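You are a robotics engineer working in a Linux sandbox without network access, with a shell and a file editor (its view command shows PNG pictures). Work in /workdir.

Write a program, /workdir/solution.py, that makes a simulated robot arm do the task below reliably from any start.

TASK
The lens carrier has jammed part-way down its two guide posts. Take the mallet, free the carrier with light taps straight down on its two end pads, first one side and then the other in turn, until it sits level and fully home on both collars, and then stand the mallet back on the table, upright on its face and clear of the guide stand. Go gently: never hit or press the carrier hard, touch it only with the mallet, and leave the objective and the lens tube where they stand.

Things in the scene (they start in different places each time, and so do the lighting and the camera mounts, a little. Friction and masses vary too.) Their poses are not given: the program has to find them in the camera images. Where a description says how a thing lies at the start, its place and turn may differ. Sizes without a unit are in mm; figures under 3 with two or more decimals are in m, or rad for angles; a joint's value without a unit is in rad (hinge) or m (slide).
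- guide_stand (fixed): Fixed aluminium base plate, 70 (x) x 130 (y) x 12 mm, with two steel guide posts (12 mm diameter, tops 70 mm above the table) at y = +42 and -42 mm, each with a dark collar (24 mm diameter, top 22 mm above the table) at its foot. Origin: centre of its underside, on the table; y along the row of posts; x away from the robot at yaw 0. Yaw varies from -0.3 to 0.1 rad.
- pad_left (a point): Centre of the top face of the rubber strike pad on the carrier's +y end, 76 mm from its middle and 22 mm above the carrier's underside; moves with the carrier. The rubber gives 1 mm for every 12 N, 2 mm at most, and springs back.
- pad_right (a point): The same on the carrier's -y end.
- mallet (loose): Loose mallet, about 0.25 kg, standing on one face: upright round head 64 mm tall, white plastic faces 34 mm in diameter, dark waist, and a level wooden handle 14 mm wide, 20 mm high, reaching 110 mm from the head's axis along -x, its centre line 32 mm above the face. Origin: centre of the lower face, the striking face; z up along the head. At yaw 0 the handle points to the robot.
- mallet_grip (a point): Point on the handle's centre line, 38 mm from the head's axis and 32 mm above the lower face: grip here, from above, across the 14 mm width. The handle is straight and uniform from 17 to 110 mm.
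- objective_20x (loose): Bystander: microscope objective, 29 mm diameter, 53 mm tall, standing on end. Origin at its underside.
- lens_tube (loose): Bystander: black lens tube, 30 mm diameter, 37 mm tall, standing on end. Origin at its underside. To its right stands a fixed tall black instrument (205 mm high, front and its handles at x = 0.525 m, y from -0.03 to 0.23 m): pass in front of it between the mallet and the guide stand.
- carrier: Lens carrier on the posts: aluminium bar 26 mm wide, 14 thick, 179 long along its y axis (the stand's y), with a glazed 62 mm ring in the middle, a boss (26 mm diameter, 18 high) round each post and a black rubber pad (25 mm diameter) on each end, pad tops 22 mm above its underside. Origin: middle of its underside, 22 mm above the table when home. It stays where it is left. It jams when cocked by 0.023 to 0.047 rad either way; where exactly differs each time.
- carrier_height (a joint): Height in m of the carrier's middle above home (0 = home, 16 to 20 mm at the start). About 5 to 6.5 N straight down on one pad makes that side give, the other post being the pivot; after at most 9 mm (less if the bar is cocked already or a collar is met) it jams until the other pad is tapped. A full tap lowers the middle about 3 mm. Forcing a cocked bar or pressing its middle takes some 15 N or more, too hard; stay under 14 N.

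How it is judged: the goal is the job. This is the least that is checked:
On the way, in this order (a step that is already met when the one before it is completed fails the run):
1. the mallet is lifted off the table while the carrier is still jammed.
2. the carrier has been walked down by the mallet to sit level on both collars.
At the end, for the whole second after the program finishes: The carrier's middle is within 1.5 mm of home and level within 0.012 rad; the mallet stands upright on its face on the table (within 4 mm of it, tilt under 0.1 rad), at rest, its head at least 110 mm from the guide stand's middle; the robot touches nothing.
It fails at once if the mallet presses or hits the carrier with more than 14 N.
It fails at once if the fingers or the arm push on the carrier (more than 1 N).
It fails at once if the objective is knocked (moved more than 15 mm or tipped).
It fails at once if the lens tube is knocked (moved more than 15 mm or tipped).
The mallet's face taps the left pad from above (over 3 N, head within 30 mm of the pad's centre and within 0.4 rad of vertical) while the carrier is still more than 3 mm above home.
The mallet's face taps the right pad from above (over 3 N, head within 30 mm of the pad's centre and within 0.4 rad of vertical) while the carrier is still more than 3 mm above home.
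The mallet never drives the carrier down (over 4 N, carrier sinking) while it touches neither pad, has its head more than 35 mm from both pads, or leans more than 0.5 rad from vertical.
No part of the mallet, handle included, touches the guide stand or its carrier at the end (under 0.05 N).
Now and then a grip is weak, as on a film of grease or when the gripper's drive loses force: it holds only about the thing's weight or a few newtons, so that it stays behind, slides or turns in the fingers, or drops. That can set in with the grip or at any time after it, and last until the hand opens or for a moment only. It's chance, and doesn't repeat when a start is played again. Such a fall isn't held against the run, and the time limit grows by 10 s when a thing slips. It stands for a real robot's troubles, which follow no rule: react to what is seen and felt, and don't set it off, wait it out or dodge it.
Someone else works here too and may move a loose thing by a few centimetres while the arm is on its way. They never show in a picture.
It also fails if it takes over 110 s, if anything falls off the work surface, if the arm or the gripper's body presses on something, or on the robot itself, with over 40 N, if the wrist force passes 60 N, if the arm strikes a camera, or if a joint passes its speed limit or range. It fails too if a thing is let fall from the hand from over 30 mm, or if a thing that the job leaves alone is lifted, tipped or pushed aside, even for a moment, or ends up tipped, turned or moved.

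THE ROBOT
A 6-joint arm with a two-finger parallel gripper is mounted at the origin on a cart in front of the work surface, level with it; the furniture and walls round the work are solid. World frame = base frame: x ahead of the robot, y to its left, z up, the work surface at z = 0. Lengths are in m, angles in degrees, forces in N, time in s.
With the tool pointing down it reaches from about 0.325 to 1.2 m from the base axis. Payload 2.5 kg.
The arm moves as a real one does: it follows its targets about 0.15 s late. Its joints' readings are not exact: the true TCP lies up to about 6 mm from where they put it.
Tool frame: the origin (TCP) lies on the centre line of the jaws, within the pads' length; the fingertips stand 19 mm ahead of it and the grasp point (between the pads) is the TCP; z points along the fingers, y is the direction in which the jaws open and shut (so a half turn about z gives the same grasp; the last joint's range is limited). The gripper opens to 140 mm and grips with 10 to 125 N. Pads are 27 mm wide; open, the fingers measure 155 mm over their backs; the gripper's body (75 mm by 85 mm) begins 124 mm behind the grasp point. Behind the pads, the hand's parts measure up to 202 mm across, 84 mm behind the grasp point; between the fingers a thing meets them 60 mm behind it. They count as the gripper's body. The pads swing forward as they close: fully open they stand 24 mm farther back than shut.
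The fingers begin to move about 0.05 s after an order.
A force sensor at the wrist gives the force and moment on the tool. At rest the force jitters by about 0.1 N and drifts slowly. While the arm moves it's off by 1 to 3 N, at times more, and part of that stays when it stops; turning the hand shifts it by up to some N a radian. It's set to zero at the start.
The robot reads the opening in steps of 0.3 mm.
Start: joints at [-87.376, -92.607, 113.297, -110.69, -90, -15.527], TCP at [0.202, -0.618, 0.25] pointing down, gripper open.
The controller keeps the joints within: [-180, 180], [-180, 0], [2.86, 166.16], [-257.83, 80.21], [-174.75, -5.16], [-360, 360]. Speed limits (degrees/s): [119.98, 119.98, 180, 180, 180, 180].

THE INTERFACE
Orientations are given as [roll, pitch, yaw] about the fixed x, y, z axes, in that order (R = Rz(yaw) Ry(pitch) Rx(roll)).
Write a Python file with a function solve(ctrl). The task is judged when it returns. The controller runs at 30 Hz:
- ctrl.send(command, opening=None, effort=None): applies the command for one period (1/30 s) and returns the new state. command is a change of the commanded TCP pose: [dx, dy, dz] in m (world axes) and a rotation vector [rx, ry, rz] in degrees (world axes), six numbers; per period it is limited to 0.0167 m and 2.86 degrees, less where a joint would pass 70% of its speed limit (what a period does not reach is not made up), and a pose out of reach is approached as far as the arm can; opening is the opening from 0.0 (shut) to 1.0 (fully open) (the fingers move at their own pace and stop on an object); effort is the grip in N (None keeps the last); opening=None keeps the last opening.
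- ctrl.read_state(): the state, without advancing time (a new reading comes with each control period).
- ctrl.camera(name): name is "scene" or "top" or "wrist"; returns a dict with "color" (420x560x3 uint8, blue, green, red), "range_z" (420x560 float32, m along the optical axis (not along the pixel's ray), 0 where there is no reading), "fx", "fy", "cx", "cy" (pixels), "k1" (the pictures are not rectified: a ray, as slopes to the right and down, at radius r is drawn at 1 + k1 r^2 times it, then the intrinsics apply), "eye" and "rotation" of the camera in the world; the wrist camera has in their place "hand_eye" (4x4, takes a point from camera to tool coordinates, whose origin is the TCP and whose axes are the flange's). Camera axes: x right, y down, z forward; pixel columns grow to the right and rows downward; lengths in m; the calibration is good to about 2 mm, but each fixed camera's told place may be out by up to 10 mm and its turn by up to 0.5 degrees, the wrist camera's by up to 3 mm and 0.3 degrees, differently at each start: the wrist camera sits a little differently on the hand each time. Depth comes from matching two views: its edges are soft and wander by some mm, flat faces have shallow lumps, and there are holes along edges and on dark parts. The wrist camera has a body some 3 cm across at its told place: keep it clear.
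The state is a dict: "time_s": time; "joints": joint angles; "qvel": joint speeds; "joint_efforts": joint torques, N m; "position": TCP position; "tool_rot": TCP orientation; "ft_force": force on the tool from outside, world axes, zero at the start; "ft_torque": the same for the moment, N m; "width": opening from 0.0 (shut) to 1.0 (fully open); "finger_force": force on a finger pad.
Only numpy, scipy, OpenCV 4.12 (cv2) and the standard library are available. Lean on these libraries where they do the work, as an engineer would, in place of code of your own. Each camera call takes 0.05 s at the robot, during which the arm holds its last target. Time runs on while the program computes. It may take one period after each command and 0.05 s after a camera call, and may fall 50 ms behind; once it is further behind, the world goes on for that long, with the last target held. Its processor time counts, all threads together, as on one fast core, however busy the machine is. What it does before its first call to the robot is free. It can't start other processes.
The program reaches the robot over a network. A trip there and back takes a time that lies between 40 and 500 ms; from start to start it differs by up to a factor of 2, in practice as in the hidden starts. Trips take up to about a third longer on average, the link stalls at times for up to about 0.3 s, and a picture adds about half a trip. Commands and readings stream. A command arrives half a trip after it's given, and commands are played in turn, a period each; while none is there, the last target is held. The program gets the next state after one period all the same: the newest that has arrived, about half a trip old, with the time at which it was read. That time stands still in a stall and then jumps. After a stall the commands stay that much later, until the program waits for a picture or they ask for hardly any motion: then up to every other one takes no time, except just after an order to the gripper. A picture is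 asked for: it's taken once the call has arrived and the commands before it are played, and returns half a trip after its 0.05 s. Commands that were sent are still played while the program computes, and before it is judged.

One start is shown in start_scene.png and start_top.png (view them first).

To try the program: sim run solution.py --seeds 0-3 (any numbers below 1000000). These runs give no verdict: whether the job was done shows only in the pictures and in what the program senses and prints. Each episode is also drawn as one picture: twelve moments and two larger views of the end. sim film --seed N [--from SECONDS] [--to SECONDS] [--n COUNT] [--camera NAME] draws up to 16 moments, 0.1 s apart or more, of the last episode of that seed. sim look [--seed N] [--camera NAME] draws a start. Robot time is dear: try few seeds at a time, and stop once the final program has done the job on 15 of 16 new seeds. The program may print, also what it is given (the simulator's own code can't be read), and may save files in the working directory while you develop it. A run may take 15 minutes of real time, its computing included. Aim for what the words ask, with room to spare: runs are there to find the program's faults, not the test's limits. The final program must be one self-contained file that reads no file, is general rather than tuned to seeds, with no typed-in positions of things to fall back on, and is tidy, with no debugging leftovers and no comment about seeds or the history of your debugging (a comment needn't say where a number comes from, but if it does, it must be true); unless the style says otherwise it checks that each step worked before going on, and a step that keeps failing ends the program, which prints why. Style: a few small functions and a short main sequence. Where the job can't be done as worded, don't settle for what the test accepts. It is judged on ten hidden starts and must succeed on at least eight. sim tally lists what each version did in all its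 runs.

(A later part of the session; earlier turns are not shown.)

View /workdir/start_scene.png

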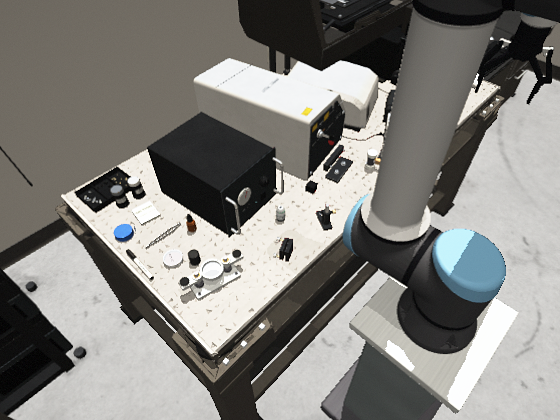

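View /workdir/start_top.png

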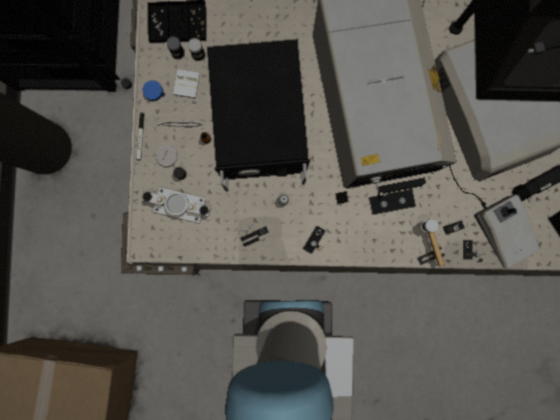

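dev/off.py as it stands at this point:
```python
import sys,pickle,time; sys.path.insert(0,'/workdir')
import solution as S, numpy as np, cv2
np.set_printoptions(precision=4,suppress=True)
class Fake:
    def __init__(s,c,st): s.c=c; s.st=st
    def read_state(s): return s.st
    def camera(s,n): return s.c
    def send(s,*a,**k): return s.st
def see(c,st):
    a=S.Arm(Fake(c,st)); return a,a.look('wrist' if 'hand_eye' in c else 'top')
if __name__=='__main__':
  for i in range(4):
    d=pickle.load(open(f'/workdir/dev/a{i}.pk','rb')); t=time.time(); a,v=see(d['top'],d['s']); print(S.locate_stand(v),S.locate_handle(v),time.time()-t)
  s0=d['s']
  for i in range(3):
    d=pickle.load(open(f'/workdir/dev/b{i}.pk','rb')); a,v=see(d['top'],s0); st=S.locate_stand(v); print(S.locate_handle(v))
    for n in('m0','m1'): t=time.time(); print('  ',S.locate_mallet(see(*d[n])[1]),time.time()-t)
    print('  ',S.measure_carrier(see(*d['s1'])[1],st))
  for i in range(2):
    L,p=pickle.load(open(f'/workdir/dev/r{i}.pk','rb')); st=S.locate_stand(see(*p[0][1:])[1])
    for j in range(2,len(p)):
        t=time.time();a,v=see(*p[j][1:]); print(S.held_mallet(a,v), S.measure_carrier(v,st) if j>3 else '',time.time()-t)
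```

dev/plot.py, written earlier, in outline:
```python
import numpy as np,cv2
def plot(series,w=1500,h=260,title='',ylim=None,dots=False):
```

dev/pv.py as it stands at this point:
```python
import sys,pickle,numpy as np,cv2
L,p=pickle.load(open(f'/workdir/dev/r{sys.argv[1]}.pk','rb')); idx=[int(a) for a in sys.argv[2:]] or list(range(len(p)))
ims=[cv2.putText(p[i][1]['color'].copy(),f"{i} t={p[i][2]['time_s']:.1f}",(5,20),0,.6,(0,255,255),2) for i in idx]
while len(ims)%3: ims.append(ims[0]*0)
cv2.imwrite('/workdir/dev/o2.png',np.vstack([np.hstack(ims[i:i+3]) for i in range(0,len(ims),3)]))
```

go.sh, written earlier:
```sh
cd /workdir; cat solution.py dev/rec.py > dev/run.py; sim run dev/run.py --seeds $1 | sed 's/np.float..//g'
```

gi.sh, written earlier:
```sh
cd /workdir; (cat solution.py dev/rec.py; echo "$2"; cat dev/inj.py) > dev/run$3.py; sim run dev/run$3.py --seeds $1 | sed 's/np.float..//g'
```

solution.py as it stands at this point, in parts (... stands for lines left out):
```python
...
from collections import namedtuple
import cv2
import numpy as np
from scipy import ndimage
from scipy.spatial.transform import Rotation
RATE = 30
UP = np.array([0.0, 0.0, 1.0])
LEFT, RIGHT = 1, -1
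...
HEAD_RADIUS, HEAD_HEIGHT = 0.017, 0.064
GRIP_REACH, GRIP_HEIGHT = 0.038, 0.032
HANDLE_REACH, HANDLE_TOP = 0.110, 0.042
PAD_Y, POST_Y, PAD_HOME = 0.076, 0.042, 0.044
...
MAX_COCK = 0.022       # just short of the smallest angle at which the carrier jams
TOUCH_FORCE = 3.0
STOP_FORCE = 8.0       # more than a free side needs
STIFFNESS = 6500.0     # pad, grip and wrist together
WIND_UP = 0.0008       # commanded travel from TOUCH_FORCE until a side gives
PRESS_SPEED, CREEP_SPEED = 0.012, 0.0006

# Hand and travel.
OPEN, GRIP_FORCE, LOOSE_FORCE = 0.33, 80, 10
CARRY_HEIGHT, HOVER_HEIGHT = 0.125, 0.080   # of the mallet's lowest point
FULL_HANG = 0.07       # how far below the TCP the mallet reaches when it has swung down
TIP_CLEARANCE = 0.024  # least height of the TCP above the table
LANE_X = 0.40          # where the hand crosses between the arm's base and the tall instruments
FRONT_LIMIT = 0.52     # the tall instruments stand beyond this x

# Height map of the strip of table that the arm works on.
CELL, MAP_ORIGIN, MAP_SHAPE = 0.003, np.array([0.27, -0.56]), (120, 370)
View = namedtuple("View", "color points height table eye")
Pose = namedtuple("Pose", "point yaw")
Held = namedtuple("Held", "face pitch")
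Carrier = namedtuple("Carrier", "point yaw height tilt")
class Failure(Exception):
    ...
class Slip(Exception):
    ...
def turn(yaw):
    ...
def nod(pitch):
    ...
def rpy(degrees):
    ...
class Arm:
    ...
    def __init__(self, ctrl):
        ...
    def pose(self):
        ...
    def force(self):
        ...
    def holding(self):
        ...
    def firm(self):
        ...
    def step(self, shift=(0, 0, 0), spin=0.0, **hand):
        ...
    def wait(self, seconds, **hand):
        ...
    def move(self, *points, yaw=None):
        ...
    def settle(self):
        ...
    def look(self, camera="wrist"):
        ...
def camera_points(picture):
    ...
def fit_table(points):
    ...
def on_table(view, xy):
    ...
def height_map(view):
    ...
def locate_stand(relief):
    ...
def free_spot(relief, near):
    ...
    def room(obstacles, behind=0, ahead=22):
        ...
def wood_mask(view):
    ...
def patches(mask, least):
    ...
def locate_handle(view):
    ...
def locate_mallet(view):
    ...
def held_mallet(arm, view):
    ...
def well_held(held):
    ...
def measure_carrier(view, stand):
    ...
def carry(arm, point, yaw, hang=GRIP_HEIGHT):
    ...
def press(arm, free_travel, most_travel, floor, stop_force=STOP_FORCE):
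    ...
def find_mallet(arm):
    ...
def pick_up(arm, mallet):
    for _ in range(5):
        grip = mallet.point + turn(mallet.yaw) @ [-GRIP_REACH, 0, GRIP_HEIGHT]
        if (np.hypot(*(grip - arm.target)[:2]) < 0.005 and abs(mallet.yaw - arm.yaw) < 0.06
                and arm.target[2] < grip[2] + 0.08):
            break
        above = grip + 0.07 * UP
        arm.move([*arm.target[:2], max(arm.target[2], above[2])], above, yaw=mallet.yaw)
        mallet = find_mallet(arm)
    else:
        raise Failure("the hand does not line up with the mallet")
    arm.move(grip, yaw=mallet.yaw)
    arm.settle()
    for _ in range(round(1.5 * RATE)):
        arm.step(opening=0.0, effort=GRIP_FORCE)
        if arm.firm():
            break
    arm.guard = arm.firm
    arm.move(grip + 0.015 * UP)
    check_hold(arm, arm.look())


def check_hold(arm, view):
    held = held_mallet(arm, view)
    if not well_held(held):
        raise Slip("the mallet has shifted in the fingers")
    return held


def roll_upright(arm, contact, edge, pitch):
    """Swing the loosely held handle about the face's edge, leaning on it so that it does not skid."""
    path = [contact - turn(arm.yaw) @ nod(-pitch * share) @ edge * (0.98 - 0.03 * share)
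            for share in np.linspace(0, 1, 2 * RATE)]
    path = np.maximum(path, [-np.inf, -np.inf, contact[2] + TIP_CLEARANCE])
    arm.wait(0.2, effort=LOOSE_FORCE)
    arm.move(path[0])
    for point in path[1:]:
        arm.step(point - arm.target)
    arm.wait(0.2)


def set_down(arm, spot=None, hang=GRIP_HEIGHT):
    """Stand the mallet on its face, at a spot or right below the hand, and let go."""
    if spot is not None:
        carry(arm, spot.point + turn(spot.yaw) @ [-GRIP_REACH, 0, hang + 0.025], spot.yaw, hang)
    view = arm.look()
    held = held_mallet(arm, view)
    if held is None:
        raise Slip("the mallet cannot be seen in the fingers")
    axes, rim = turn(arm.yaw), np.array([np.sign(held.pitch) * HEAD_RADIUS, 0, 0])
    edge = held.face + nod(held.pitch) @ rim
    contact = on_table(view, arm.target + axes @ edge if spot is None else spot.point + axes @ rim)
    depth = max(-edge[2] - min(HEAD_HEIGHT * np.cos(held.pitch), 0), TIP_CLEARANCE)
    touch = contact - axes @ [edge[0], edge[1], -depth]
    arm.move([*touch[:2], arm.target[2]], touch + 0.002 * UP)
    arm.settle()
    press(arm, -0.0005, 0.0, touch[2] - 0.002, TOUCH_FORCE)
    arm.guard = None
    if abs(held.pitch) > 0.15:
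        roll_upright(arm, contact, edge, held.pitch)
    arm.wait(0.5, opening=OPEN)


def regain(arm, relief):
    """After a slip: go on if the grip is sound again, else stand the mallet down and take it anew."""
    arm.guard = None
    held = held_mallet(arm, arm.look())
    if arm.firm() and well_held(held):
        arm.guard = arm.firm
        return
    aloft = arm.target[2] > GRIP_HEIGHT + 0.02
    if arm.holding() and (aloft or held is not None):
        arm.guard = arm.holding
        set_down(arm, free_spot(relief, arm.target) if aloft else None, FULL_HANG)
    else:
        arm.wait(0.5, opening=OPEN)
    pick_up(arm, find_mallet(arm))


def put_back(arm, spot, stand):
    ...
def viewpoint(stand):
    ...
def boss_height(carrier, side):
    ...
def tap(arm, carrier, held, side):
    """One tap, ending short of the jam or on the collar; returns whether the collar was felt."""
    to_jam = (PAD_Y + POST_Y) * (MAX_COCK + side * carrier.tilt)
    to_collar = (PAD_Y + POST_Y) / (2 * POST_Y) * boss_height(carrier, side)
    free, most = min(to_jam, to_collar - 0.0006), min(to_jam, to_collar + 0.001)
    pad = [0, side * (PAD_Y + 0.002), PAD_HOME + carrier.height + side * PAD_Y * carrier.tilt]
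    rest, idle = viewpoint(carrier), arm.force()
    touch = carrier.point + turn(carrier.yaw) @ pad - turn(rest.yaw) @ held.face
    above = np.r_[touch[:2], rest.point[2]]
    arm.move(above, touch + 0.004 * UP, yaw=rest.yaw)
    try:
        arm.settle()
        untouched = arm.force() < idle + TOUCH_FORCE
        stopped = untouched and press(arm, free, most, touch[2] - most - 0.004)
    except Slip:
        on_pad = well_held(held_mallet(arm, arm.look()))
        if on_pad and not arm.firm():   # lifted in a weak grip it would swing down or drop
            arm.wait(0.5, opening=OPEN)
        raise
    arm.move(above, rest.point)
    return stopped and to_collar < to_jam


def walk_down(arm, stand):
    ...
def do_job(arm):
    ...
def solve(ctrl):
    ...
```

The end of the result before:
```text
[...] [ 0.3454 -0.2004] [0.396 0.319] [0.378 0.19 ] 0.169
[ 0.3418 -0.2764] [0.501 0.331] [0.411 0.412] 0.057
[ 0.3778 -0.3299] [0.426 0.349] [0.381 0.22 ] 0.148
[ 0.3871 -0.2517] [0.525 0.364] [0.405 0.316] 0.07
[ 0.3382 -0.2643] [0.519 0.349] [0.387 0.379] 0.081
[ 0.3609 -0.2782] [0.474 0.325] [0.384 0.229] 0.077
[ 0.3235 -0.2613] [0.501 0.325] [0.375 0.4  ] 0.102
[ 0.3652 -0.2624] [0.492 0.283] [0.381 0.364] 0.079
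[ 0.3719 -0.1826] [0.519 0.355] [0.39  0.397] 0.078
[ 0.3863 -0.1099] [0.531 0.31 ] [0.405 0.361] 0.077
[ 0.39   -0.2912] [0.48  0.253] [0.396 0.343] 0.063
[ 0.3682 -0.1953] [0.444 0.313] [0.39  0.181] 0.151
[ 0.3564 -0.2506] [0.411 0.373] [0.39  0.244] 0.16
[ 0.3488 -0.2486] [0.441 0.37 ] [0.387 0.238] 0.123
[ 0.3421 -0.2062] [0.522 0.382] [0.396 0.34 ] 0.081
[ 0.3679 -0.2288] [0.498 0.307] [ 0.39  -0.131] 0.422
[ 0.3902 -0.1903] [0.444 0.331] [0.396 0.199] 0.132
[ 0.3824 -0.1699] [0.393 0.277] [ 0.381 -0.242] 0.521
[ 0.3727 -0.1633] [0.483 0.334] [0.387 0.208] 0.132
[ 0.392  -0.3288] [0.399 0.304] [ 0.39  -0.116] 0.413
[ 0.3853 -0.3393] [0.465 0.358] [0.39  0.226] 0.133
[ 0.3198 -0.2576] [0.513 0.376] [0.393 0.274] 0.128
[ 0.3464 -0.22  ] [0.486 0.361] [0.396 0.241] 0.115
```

```bash
cd /workdir; python3 - <<'E'
s=open('solution.py').read()
s=s.replace("ahead=22","ahead=18")
s=s.replace('''def roll_upright(arm, contact, edge, pitch):''','''def roll_upright(arm, held, edge, contact):''')
s=s.replace('''    path = [contact - turn(arm.yaw) @ nod(-pitch * share) @ edge * (0.98 - 0.03 * share)
            for share in np.linspace(0, 1, 2 * RATE)]
''','''    axis = nod(held.pitch) @ UP
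    pivot = axis * (held.face @ axis + GRIP_HEIGHT) / 2   # where the pads overlap the handle
    path = [contact - turn(arm.yaw) @ (pivot + nod(-held.pitch * t) @ (edge - pivot) * (0.98 - 0.03 * t))
            for t in np.linspace(0, 1, 2 * RATE)]
''')
s=s.replace("roll_upright(arm, contact, edge, held.pitch)","roll_upright(arm, held, edge, contact)")
s=s.replace("FULL_HANG = 0.07 ","FULL_HANG = 0.08 ")
open('solution.py','w').write(s)
E
C="INJ_W0=13.84;INJ_W1=13.87;INJ_RATE=.005;INJ_END=36;"
bash dev/gi.sh 45 "$C INJ_T=13;INJ_N=9999;INJ_IF=lambda s:s['position'][2]>.105" a
bash dev/gi.sh 46 "$C INJ_T=8;INJ_N=12;INJ_IF=lambda s:s['position'][1]>-.1" b
bash dev/gi.sh 47 "$C INJ_END=26;INJ_T=12;INJ_N=9999;INJ_IF=lambda s:s['ft_force'][2]>1.5" c
```

```text
seed 45: stopped at 24.36 s: the force at the wrist passed 60 N (24.36 s, 0.2 s of it while the program computed)
  peaks (forces smoothed over 0.04 s; joint_speed as a share of its limit): {'wrist_N': 61.79, 'joint_speed': 0.49}
  printed:
    carrier  18.5 mm above home, tilt +0.001 rad
    inject 13.0167 [0.42932384 0.34950562 0.10693206]
    Slip at 13.5 s: the grip went weak
    peaks z/total 6.7/7.8 11.7/12.0 15.9/16.1
    weak [((13.3), (21.4), 3), ((22.3), (22.5), 5)]
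    log 17
seed 45 drawn, picture: /workdir/pics/film_49_45.png
1 run
seed 46: stopped at 14.91 s: the force at the wrist passed 60 N (14.91 s, 0.23 s of it while the program computed)
  peaks (forces smoothed over 0.04 s; joint_speed as a share of its limit): {'wrist_N': 60.37, 'joint_speed': 0.52}
  printed:
    inject 8.0167 [ 0.39604286 -0.02448287  0.15685427]
    Slip at 8.7 s: the grip went weak
    peaks z/total
    weak [((8.5), (8.8), 4)]
    log 18
seed 46 drawn, picture: /workdir/pics/film_50_46.png
1 run
seed 47: stopped at 20.83 s: the force at the wrist passed 60 N (20.83 s, 0.22 s of it while the program computed)
  peaks (forces smoothed over 0.04 s; joint_speed as a share of its limit): {'wrist_N': 60.83, 'joint_speed': 0.53}
  printed:
    carrier  17.4 mm above home, tilt +0.006 rad
    inject 12.2833 [0.40930534 0.40588397 0.09195109]
    Slip at 12.8 s: the grip went weak
    peaks z/total 6.2/6.9 12.5/12.7
    weak [((12.6), (20.7), 4)]
    log 19
seed 47 drawn, picture: /workdir/pics/film_51_47.png
1 run
```

```bash
cd /workdir/dev; python3 - <<'E' | sed 's/np.float..//g'
from off import *
from plot import plot
ims=[];pl=[]
for i,js,a0 in((17,[-3,-2,-1],13),(18,[-2,-1],9),(19,[-4,-3,-2,-1],12)):
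    L,p=pickle.load(open(f'r{i}.pk','rb'))
    for j in js:
        a,v=see(*p[j][1:]); h=S.held_mallet(a,v); print(i,j,p[j][2]['time_s'],p[j][2]['position'],round(p[j][2]['finger_force']),h,h and (-h.face@S.nod(h.pitch)).round(4)); ims.append(p[j][1]['color'])
    L=L[L[:,0]>a0]; t=L[:,0]; pl+=[plot([(t,L[:,6]*1e3),(t,L[:,4]*1e3-300)],h=180,ylim=(0,130),title=f'{i} z, x-300'),plot([(t,L[:,7+k]) for k in range(3)],h=200)]
while len(ims)%3: ims.append(ims[0]*0)
cv2.imwrite('o2.png',np.vstack([np.hstack(ims[i:i+3]) for i in range(0,len(ims),3)]));cv2.imwrite('o1.png',np.vstack(pl))
E
cd ..; sim film --seed 46 --from 12 --to 15 --n 12 --camera wrist
```

View /workdir/dev/o2.png

View /workdir/dev/o1.png

```text
17 -3 9.6417 [0.404  0.32   0.1118] 78 Held(face=array([ 0.0393, -0.0008, -0.0319]), pitch=(5.551115123125783e-16)) [-0.0393  0.0008  0.0319]
17 -2 13.8333 [0.3879 0.3168 0.1068] 4 Held(face=array([-0.0673, -0.0004, -0.0513]), pitch=(1.7550000000000021)) [-0.0627  0.0004  0.0568]
17 -1 15.6167 [0.3548 0.3549 0.1048] 4 Held(face=array([-0.0608, -0.0004, -0.0562]), pitch=(1.680000000000002)) [-0.0625  0.0004  0.0543]
18 -2 9.5917 [0.3401 0.3009 0.1463] 78 Held(face=array([-0.0618, -0.0003, -0.045 ]), pitch=(1.740000000000002)) [-0.0547  0.0003  0.0533]
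18 -1 12.1583 [0.3518 0.0191 0.1048] 78 Held(face=array([-0.0607, -0.0004, -0.0458]), pitch=(1.7250000000000019)) [-0.0545  0.0004  0.0529]
19 -4 6.65 [ 0.3494 -0.2991  0.0406] 78 Held(face=array([ 0.0391, -0.0008, -0.032 ]), pitch=(5.551115123125783e-16)) [-0.0391  0.0008  0.032 ]
19 -3 10.2917 [0.3672 0.3364 0.1118] 81 Held(face=array([ 0.0358, -0.0006, -0.0365]), pitch=(0.06000000000000061)) [-0.0379  0.0006  0.0342]
19 -2 13.1083 [0.4094 0.406  0.0885] 3 Held(face=array([ 0.0362, -0.0007, -0.0352]), pitch=(0.045000000000000595)) [-0.0378  0.0007  0.0336]
19 -1 15.8 [0.3578 0.214  0.1048] 4 Held(face=array([-0.0545, -0.0004, -0.0516]), pitch=(1.635000000000002)) [-0.055   0.0004  0.0511]
picture: /workdir/pics/part_0_46.png
```

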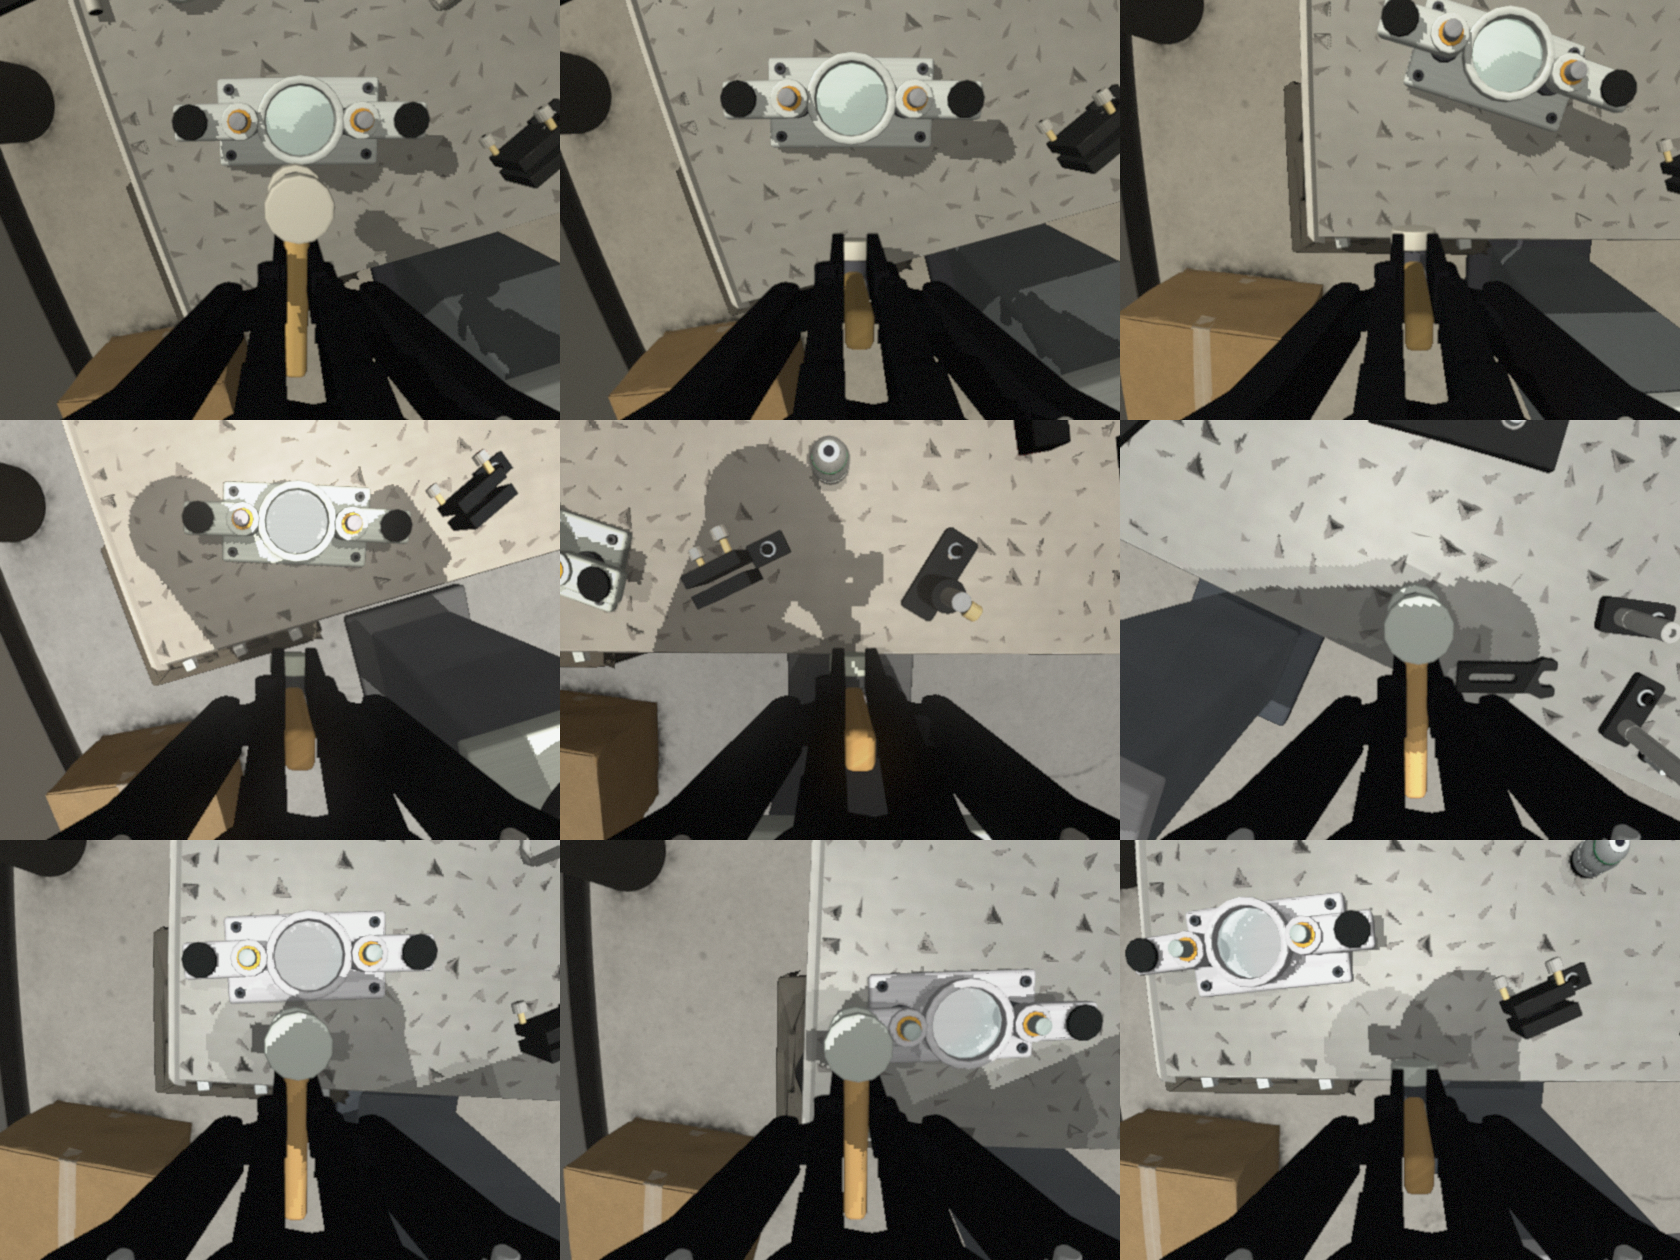

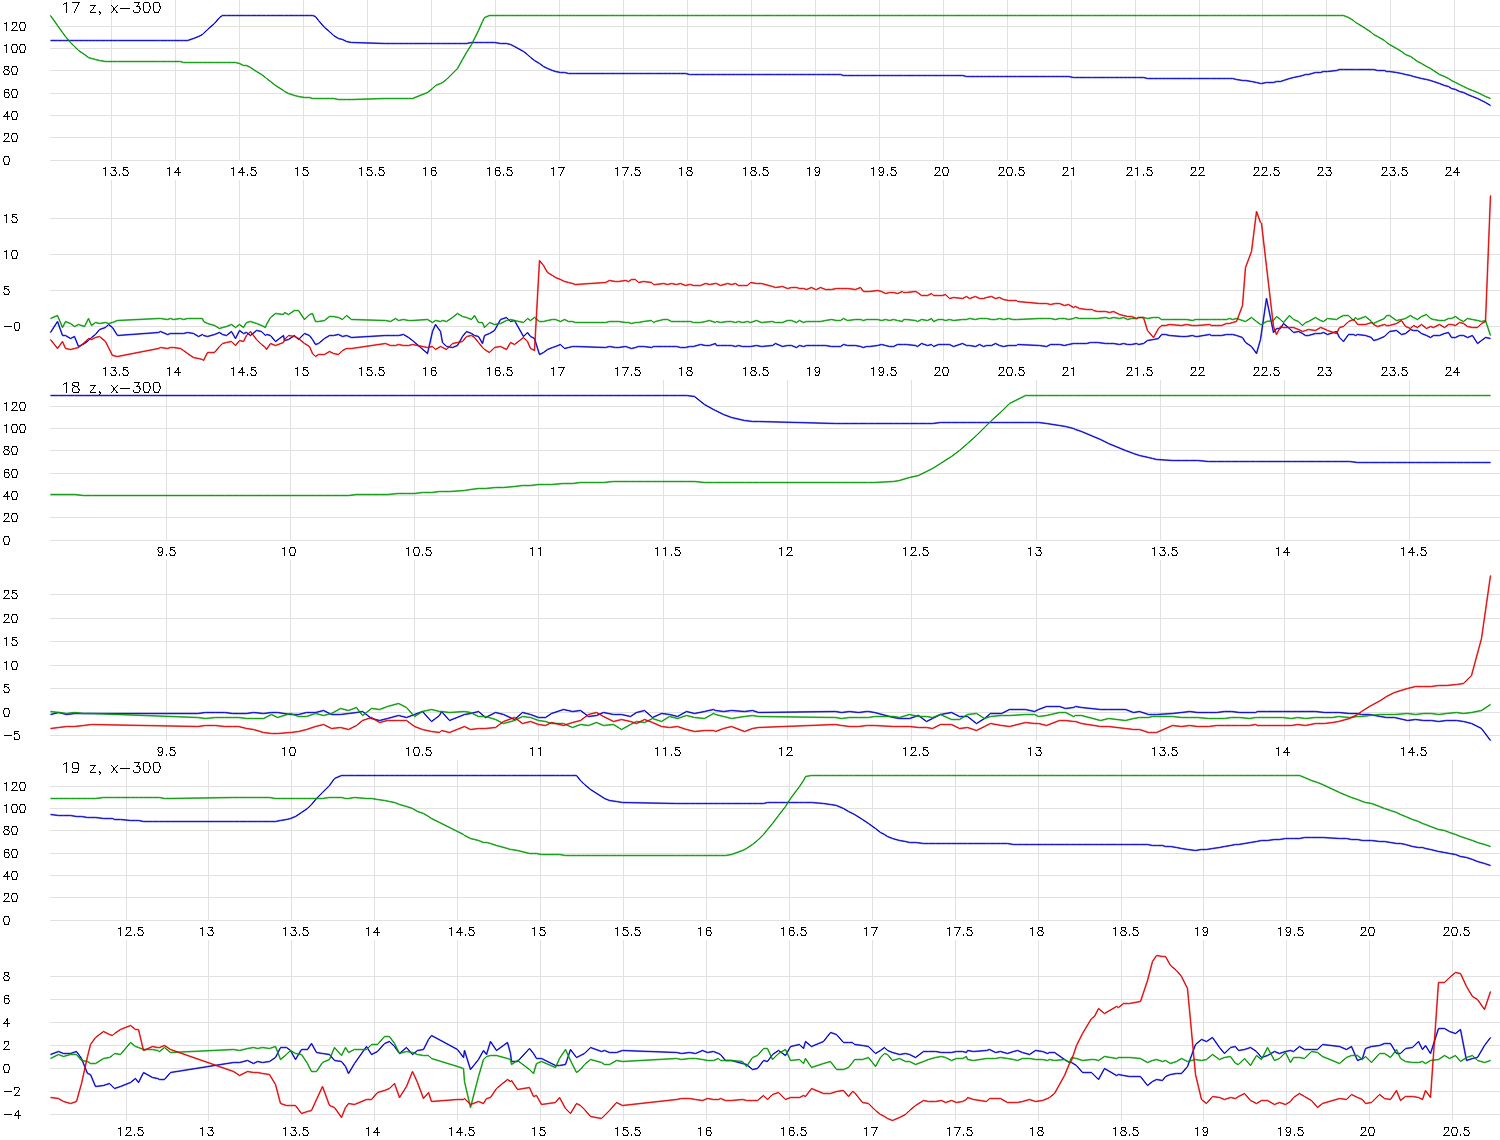

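```bash
cd /workdir; python3 - <<'E'
s=open('solution.py').read()
def sub(a,b,new):
    global s
    i=s.index(a); j=s.index(b,i); s=s[:i]+new+s[j:]
sub("    try:\n        arm.settle()\n        untouched","    arm.move(above, rest.point)",'''    arm.settle()
    untouched = arm.force() < idle + TOUCH_FORCE
    stopped = untouched and press(arm, free, most, touch[2] - most - 0.004)
''')
s=s.replace("OPEN, GRIP_FORCE, LOOSE_FORCE = 0.33, 80, 10","OPEN, LOOSE, GRIP_FORCE = 0.33, 0.097, 80   # LOOSE: barely narrower than the handle")
s=s.replace("    arm.wait(0.2, effort=LOOSE_FORCE)\n","    arm.wait(0.3, opening=LOOSE if arm.firm() else None)\n")
s=s.replace('''    axes, rim =''','''    if held.pitch > 1.1:
        raise Failure("the mallet hangs too far head-down to be rolled upright")
    axes, rim =''')
s=s.replace("depth = max(-edge[2] - min(HEAD_HEIGHT * np.cos(held.pitch), 0), TIP_CLEARANCE)","depth = max(-edge[2], TIP_CLEARANCE)")
sub("    aloft = arm.target[2]","    pick_up(arm, find_mallet(arm))",'''    aloft = arm.target[2] > GRIP_HEIGHT + 0.02
    # Upright in a weak grip at the height of the pads, the mallet must be standing on one.
    on_pad = aloft and well_held(held) and arm.target[2] + held.face[2] < PAD_HOME + 0.022
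    if arm.holding() and (aloft or held is not None) and not on_pad:
        arm.guard = arm.holding
        set_down(arm, free_spot(relief, arm.target) if aloft else None, FULL_HANG)
    else:
        arm.wait(0.5, opening=OPEN)
''')
open('solution.py','w').write(s)
E
python3 - <<'E'
import pickle,numpy as np
np.set_printoptions(precision=2,suppress=True,linewidth=200)
L,p=pickle.load(open('dev/r19.pk','rb')); k=(L[:,0]>5.5)&(L[:,0]<10); print(L[k][:,[0,14]].T)
E
bash dev/go.sh 100-107 > dev/out.txt; grep -v -E "carrier +([3-9]|1[0-9])\.|drawn" dev/out.txt
```

```text
[[ 5.52  5.55  5.58  5.62  5.66  5.69  5.73  5.77  5.8   5.83  5.86  5.89  5.92  5.94  5.97  6.02  6.05  6.08  6.12  6.15  6.18  6.22  6.26  6.29  6.33  6.36  6.68  6.72  6.75  6.8   6.83  6.86
   6.89  6.91  6.94  6.97  7.03  7.06  7.09  7.12  7.15  7.18  7.22  7.26  7.28  7.32  7.35  7.38  7.41  7.41  7.41  7.53  7.55  7.58  7.61  7.66  7.7   7.73  7.76  7.78  7.82  7.87  7.9   7.92
   7.96  7.99  8.03  8.05  8.08  8.13  8.17  8.19  8.22  8.26  8.29  8.32  8.36  8.39  8.43  8.46  8.49  8.53  8.57  8.6   8.63  8.67  8.7   8.73  8.76  8.79  8.82  8.86  8.89  8.93  8.96  8.99
   9.03  9.06  9.09  9.12  9.15  9.19  9.22  9.26  9.29  9.31  9.32  9.36  9.43  9.45  9.48  9.52  9.54  9.57  9.63  9.67  9.69  9.72  9.74  9.78  9.83  9.87  9.88  9.88  9.91  9.94]
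 [ 0.    0.    0.    0.   79.19 78.02 78.04 78.05 78.05 78.05 78.05 78.05 77.99 77.89 77.86 77.86 77.87 77.87 77.87 77.88 77.88 77.89 77.89 77.89 77.89 77.88 77.88 77.88 77.88 77.88 77.88 77.88
  77.88 77.88 77.87 77.87 77.86 77.86 77.88 77.88 77.87 77.87 77.87 77.87 77.88 77.88 77.88 77.89 77.89 77.89 77.89 77.91 77.92 77.92 77.92 77.92 77.92 78.02 76.04 80.88 80.72 80.72 80.72 80.72
  80.72 80.72 80.72 80.72 80.72 80.72 80.72 80.72 80.72 80.72 80.73 80.73 80.73 80.74 80.74 80.74 80.75 80.75 80.75 80.76 80.76 80.76 80.76 80.76 80.76 80.76 80.76 80.76 80.76 80.76 80.77 80.77
  80.77 80.78 80.78 80.79 80.79 80.8  80.8  80.8  80.8  80.81 80.81 80.81 80.82 80.82 80.82 80.82 80.82 80.82 80.82 80.82 80.82 80.82 80.82 80.82 80.82 80.82 80.82 80.82 80.82 80.82]]
seed 100: ran (73.9 s, 0.28 s of it while the program computed)
  peaks (forces smoothed over 0.04 s; joint_speed as a share of its limit): {'wrist_N': 8.08, 'joint_speed': 0.54}
  printed:
    Slip at 6.0 s: the grip went weak
    carrier   1.7 mm above home, tilt -0.025 rad
    carrier   0.3 mm above home, tilt +0.008 rad
    carrier   0.1 mm above home, tilt +0.000 rad
    Done: the carrier is home and the mallet stands on the table.
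    peaks z/total 7.0/8.6 7.2/8.3 6.6/8.3 7.1/8.5 6.9/8.6 6.9/8.5 6.6/8.5 7.1/9.3 7.0/8.6 8.6/10.0 8.9/10.0
    weak [((5.7), (10.5), 8)]
    log 23
seed 101: ran (76.93 s, 0.33 s of it while the program computed)
  peaks (forces smoothed over 0.04 s; joint_speed as a share of its limit): {'wrist_N': 8.28, 'joint_speed': 0.47}
  printed:
    carrier   2.8 mm above home, tilt -0.024 rad
    carrier   0.9 mm above home, tilt +0.021 rad
    carrier   0.1 mm above home, tilt +0.001 rad
    carrier   0.0 mm above home, tilt -0.000 rad
    Done: the carrier is home and the mallet stands on the table.
    peaks z/total 6.1/7.2 6.3/7.0 6.8/7.3 6.2/6.8 6.6/7.8 6.6/7.3 6.7/7.6 6.4/7.2 6.5/7.5 7.3/8.1 9.2/10.0 9.5/10.5
    weak []
    log 22
seed 102: ran (73.24 s, 0.23 s of it while the program computed)
  peaks (forces smoothed over 0.04 s; joint_speed as a share of its limit): {'wrist_N': 7.75, 'joint_speed': 0.48}; upsets: ['mallet was moved 26 mm at 2.3 s']
  printed:
    carrier   1.9 mm above home, tilt +0.022 rad
    carrier   0.5 mm above home, tilt -0.012 rad
    carrier   0.0 mm above home, tilt -0.001 rad
    Done: the carrier is home and the mallet stands on the table.
    peaks z/total 6.7/7.4 6.9/7.4 6.8/7.6 6.6/7.1 6.8/8.0 6.6/7.0 6.7/7.8 6.8/7.4 6.2/7.2 9.3/9.9 9.2/10.3
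    weak []
    log 21
seed 103: ran (67.58 s, 0.27 s of it while the program computed)
  peaks (forces smoothed over 0.04 s; joint_speed as a share of its limit): {'wrist_N': 7.82, 'joint_speed': 0.54}; upsets: ['mallet was moved 18 mm at 1.8 s']
  printed:
    carrier   1.7 mm above home, tilt +0.021 rad
    carrier   0.5 mm above home, tilt -0.010 rad
    carrier  -0.0 mm above home, tilt +0.000 rad
    Done: the carrier is home and the mallet stands on the table.
    peaks z/total 6.2/7.2 6.6/7.0 6.7/7.3 6.7/7.2 6.7/7.4 6.5/7.1 6.4/7.0 6.5/7.2 6.8/7.5 8.8/9.5 8.6/9.6
    weak []
    log 20
seed 104: ran (77.39 s, 0.23 s of it while the program computed)
  peaks (forces smoothed over 0.04 s; joint_speed as a share of its limit): {'wrist_N': 7.96, 'joint_speed': 0.47}
  printed:
    carrier   2.8 mm above home, tilt +0.021 rad
    carrier   1.1 mm above home, tilt -0.023 rad
    carrier   0.1 mm above home, tilt +0.000 rad
    carrier   0.1 mm above home, tilt -0.000 rad
    Done: the carrier is home and the mallet stands on the table.
    peaks z/total 6.7/8.0 6.8/7.2 6.8/7.5 6.9/7.4 6.2/7.1 6.7/8.2 6.6/7.4 6.4/7.5 6.4/7.2 7.9/9.0 9.1/10.4 8.5/9.3
    weak []
    log 25
seed 105: ran (68.01 s, 0.29 s of it while the program computed)
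  peaks (forces smoothed over 0.04 s; joint_speed as a share of its limit): {'wrist_N': 8.41, 'joint_speed': 0.49}; upsets: ['mallet was moved 29 mm at 1.9 s']
  printed:
    carrier   2.0 mm above home, tilt +0.021 rad
    carrier   0.6 mm above home, tilt -0.012 rad
    carrier   0.0 mm above home, tilt +0.001 rad
    Done: the carrier is home and the mallet stands on the table.
    peaks z/total 6.9/8.7 6.7/7.4 7.1/7.8 6.5/7.3 6.7/7.5 6.7/7.8 6.8/7.8 6.7/7.9 6.3/7.1 8.9/10.0 8.8/10.0
    weak []
    log 24
seed 106: ran (69.95 s, 0.23 s of it while the program computed)
  peaks (forces smoothed over 0.04 s; joint_speed as a share of its limit): {'wrist_N': 7.66, 'joint_speed': 0.47}
  printed:
    carrier   1.1 mm above home, tilt +0.020 rad
    carrier   0.2 mm above home, tilt -0.003 rad
    carrier   0.1 mm above home, tilt -0.001 rad
    Done: the carrier is home and the mallet stands on the table.
    peaks z/total 6.7/8.1 6.8/7.7 6.8/7.7 6.8/7.6 7.0/7.5 6.7/7.6 6.3/7.1 7.1/8.1 6.9/7.7 8.6/10.0 9.0/10.1
    weak []
    log 26
seed 107: ran (71.83 s, 0.23 s of it while the program computed)
  peaks (forces smoothed over 0.04 s; joint_speed as a share of its limit): {'wrist_N': 9.41, 'joint_speed': 0.5}
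  printed:
    carrier   1.0 mm above home, tilt +0.022 rad
    carrier  -0.0 mm above home, tilt -0.004 rad
    carrier  -0.2 mm above home, tilt +0.000 rad
    Done: the carrier is home and the mallet stands on the table.
    peaks z/total 6.5/8.4 7.0/8.1 7.0/9.1 6.8/8.6 6.5/8.3 6.8/8.3 6.6/7.7 6.5/8.7 6.8/9.0 9.1/10.6 9.2/10.5
    weak []
    log 27
8 run
```

```bash
cd /workdir; python3 - <<'E'
s=open('solution.py').read()
s=s.replace('''    arm.move([*touch[:2], arm.target[2]], touch + 0.002 * UP)
    arm.settle()
    press(arm, -0.0005, 0.0, touch[2] - 0.002, TOUCH_FORCE)
''','''    if arm.target[2] > touch[2] + 0.002:
        arm.move([*touch[:2], arm.target[2]], touch + 0.002 * UP)
        arm.settle()
        press(arm, -0.0005, 0.0, touch[2] - 0.002, TOUCH_FORCE)
''')
open('solution.py','w').write(s)
E
cat >> dev/inj.py <<'E'
_hm=held_mallet
def held_mallet(a,v):
    h=_hm(a,v); print('   held',a.state['time_s'],h and (h.face.round(3),round(h.pitch,2))); return h
E
C="INJ_W0=13.88;INJ_W1=13.88;INJ_RATE=.005;INJ_END=30;"
bash dev/gi.sh 45 "$C INJ_T=13;INJ_N=6;INJ_IF=lambda s:s['position'][2]>.105" a
bash dev/gi.sh 46 "$C INJ_T=8;INJ_N=8;INJ_IF=lambda s:s['position'][1]>-.1" b
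bash dev/gi.sh 47 "$C INJ_END=24;INJ_T=11;INJ_N=9999;INJ_IF=lambda s:s['position'][2]<.094" c
```

```text
seed 45: ran (16.89 s, 0.23 s of it while the program computed)
  peaks (forces smoothed over 0.04 s; joint_speed as a share of its limit): {'wrist_N': 6.47, 'joint_speed': 0.49}
  printed:
       held 6.1417 (array([ 0.038, -0.001, -0.032]), (0.02))
       held 9.6333 (array([ 0.038, -0.001, -0.032]), (0.02))
    carrier  18.5 mm above home, tilt +0.001 rad
    inject 13.0083 [0.42603637 0.34649462 0.10696668]
    Slip at 13.5 s: the grip went weak
       held 13.7583 (array([-0.022, -0.001, -0.061]), (1.2))
       held 15.5083 (array([-0.022, -0.001, -0.061]), (1.2))
    Stopped: the mallet hangs too far head-down to be rolled upright
    peaks z/total 6.7/7.6
    weak [((13.3), (13.4), 3)]
    log 28
seed 45 drawn, picture: /workdir/pics/film_60_45.png
1 run
seed 46: ran (13.43 s, 0.21 s of it while the program computed)
  peaks (forces smoothed over 0.04 s; joint_speed as a share of its limit): {'wrist_N': 7.82, 'joint_speed': 0.52}
  printed:
       held 6.1333 (array([ 0.039, -0.001, -0.032]), (0.0))
    inject 8.0167 [ 0.39606805 -0.02459153  0.15685528]
    Slip at 8.7 s: the grip went weak
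       held 9.5333 (array([-0.045, -0.   , -0.055]), (1.53))
       held 12.0667 (array([-0.045, -0.001, -0.055]), (1.53))
    Stopped: the mallet hangs too far head-down to be rolled upright
    peaks z/total
    weak [((8.5), (8.7), 3)]
    log 29
seed 46 drawn, picture: /workdir/pics/film_61_46.png
1 run
seed 47: ran (21.51 s, 0.21 s of it while the program computed)
  peaks (forces smoothed over 0.04 s; joint_speed as a share of its limit): {'wrist_N': 6.21, 'joint_speed': 0.53}
  printed:
    Slip at 6.1 s: the grip went weak
       held 6.6333 (array([ 0.039, -0.001, -0.045]), (0.02))
       held 6.9083 (array([ 0.039, -0.   , -0.045]), (0.02))
       held 9.875 (array([ 0.038, -0.001, -0.032]), (0.0))
       held 13.5167 (array([ 0.038, -0.001, -0.032]), (0.0))
    carrier  17.4 mm above home, tilt +0.005 rad
    inject 14.725 [0.40634931 0.40533801 0.09352297]
    Slip at 15.3 s: the grip went weak
       held 15.7083 (array([ 0.035, -0.001, -0.034]), (0.08))
    Stopped: no standing mallet is in view and within reach
    peaks z/total 4.0/4.2
    weak [((5.9), (7.1), 12), ((15.0), (15.9), 3)]
    log 30
seed 47 drawn, picture: /workdir/pics/film_62_47.png
1 run
```

```bash
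cd /workdir/dev; python3 pv.py 30 -4 -3 -2 -1; cd ..; sim film --seed 47 --from 15.2 --to 17 --n 12 --camera wrist
```

View /workdir/dev/o2.png

```text
picture: /workdir/pics/part_1_47.png
```

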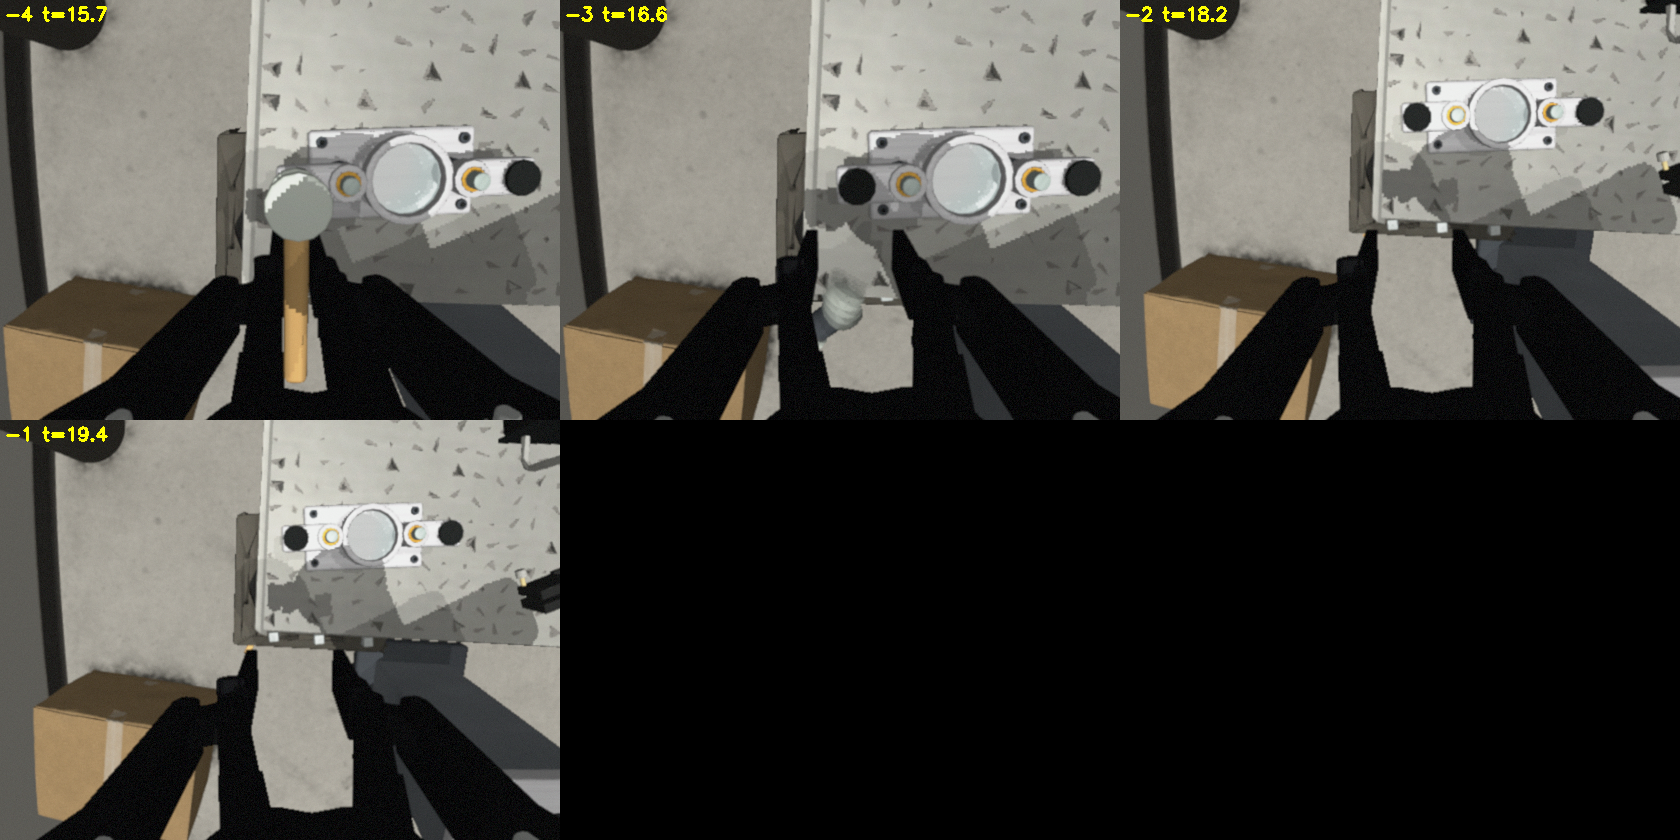

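```bash
cd /workdir; python3 - <<'E'
s=open('solution.py').read()
s=s.replace('''    pad = [0, side * (PAD_Y + 0.002),''','''    # Aim a little outside, clear of the post, and ahead, so that the mallet's weight is over the pad.
    pad = [0.006, side * (PAD_Y + 0.002),''')
open('solution.py','w').write(s)
E
C="INJ_W0=13.88;INJ_W1=13.88;INJ_RATE=.005;INJ_END=30;"
bash dev/gi.sh 45 "$C INJ_T=13;INJ_N=4;INJ_IF=lambda s:s['position'][2]>.105" a
bash dev/gi.sh 46 "$C INJ_T=8;INJ_N=5;INJ_IF=lambda s:s['position'][1]>-.1" b
bash dev/gi.sh 47 "$C INJ_END=26;INJ_T=11;INJ_N=9999;INJ_IF=lambda s:.07<s['position'][2]<.094 and s['position'][1]>.2" c
```

```text
seed 45: ran (31.47 s, 0.21 s of it while the program computed)
  peaks (forces smoothed over 0.04 s; joint_speed as a share of its limit): {'wrist_N': 6.75, 'joint_speed': 0.49}
  printed:
       held 6.1417 (array([ 0.038, -0.001, -0.032]), (0.02))
       held 9.6417 (array([ 0.039, -0.001, -0.032]), (0.0))
    carrier  18.5 mm above home, tilt +0.001 rad
    inject 13.0167 [0.43348177 0.34942216 0.10694136]
    Slip at 13.5 s: the grip went weak
       held 13.8333 (array([ 0.014, -0.001, -0.049]), (0.51))
       held 15.6167 (array([ 0.014, -0.001, -0.049]), (0.51))
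    Slip at 22.6 s: the grip went weak
       held 23.075 (array([ 0.037, -0.001, -0.043]), (0.02))
       held 23.3417 (array([ 0.037, -0.001, -0.043]), (0.02))
       held 26.0 (array([ 0.037, -0.001, -0.032]), (0.02))
       held 27.5167 (array([ 0.036, -0.001, -0.035]), (0.05))
    carrier  17.5 mm above home, tilt -0.025 rad
    Stopped: dev end
    peaks z/total 6.7/7.4 3.3/3.4 6.2/6.5
    weak [((13.3), (13.4), 3), ((18.1), (20.8), 9), ((22.4), (23.5), 7)]
    log 31
seed 45 drawn, picture: /workdir/pics/film_63_45.png
1 run
seed 46: ran (31.47 s, 0.2 s of it while the program computed)
  peaks (forces smoothed over 0.04 s; joint_speed as a share of its limit): {'wrist_N': 10.78, 'joint_speed': 0.52}
  printed:
       held 6.1333 (array([ 0.038, -0.   , -0.032]), (0.02))
    inject 8.0167 [ 0.39606267 -0.0245961   0.15685377]
    Slip at 8.7 s: the grip went weak
       held 9.4917 (array([ 0.01 , -0.001, -0.054]), (0.71))
       held 12.0667 (array([ 0.01 , -0.001, -0.054]), (0.71))
       held 20.2167 (array([ 0.038, -0.001, -0.032]), (0.0))
       held 22.7083 (array([ 0.037, -0.001, -0.032]), (0.02))
    carrier  17.7 mm above home, tilt -0.008 rad
       held 26.6083 (array([ 0.038, -0.   , -0.032]), (0.0))
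    carrier  16.4 mm above home, tilt +0.025 rad
    Stopped: dev end
    peaks z/total 7.1/8.8 6.9/8.2
    weak [((8.5), (8.6), 2), ((15.4), (18.0), 9)]
    log 32
seed 46 drawn, picture: /workdir/pics/film_64_46.png
1 run
seed 47: ran (16.37 s, 0.2 s of it while the program computed)
  peaks (forces smoothed over 0.04 s; joint_speed as a share of its limit): {'wrist_N': 6.11, 'joint_speed': 0.53}
  printed:
       held 6.6583 (array([ 0.039, -0.001, -0.032]), (0.0))
       held 10.3833 (array([ 0.038, -0.   , -0.032]), (0.02))
    carrier  17.4 mm above home, tilt +0.005 rad
    inject 11.5333 [0.41233013 0.40584776 0.09371598]
    Slip at 12.0 s: the grip went weak
       held 12.3333 (array([ 0.034, -0.001, -0.035]), (0.11))
       held 14.9583 (array([-0.055, -0.   , -0.05 ]), (1.65))
    Stopped: the mallet hangs too far head-down to be rolled upright
    peaks z/total
    weak [((11.8), (14.6), 4)]
    log 33
seed 47 drawn, picture: /workdir/pics/film_65_47.png
1 run
```

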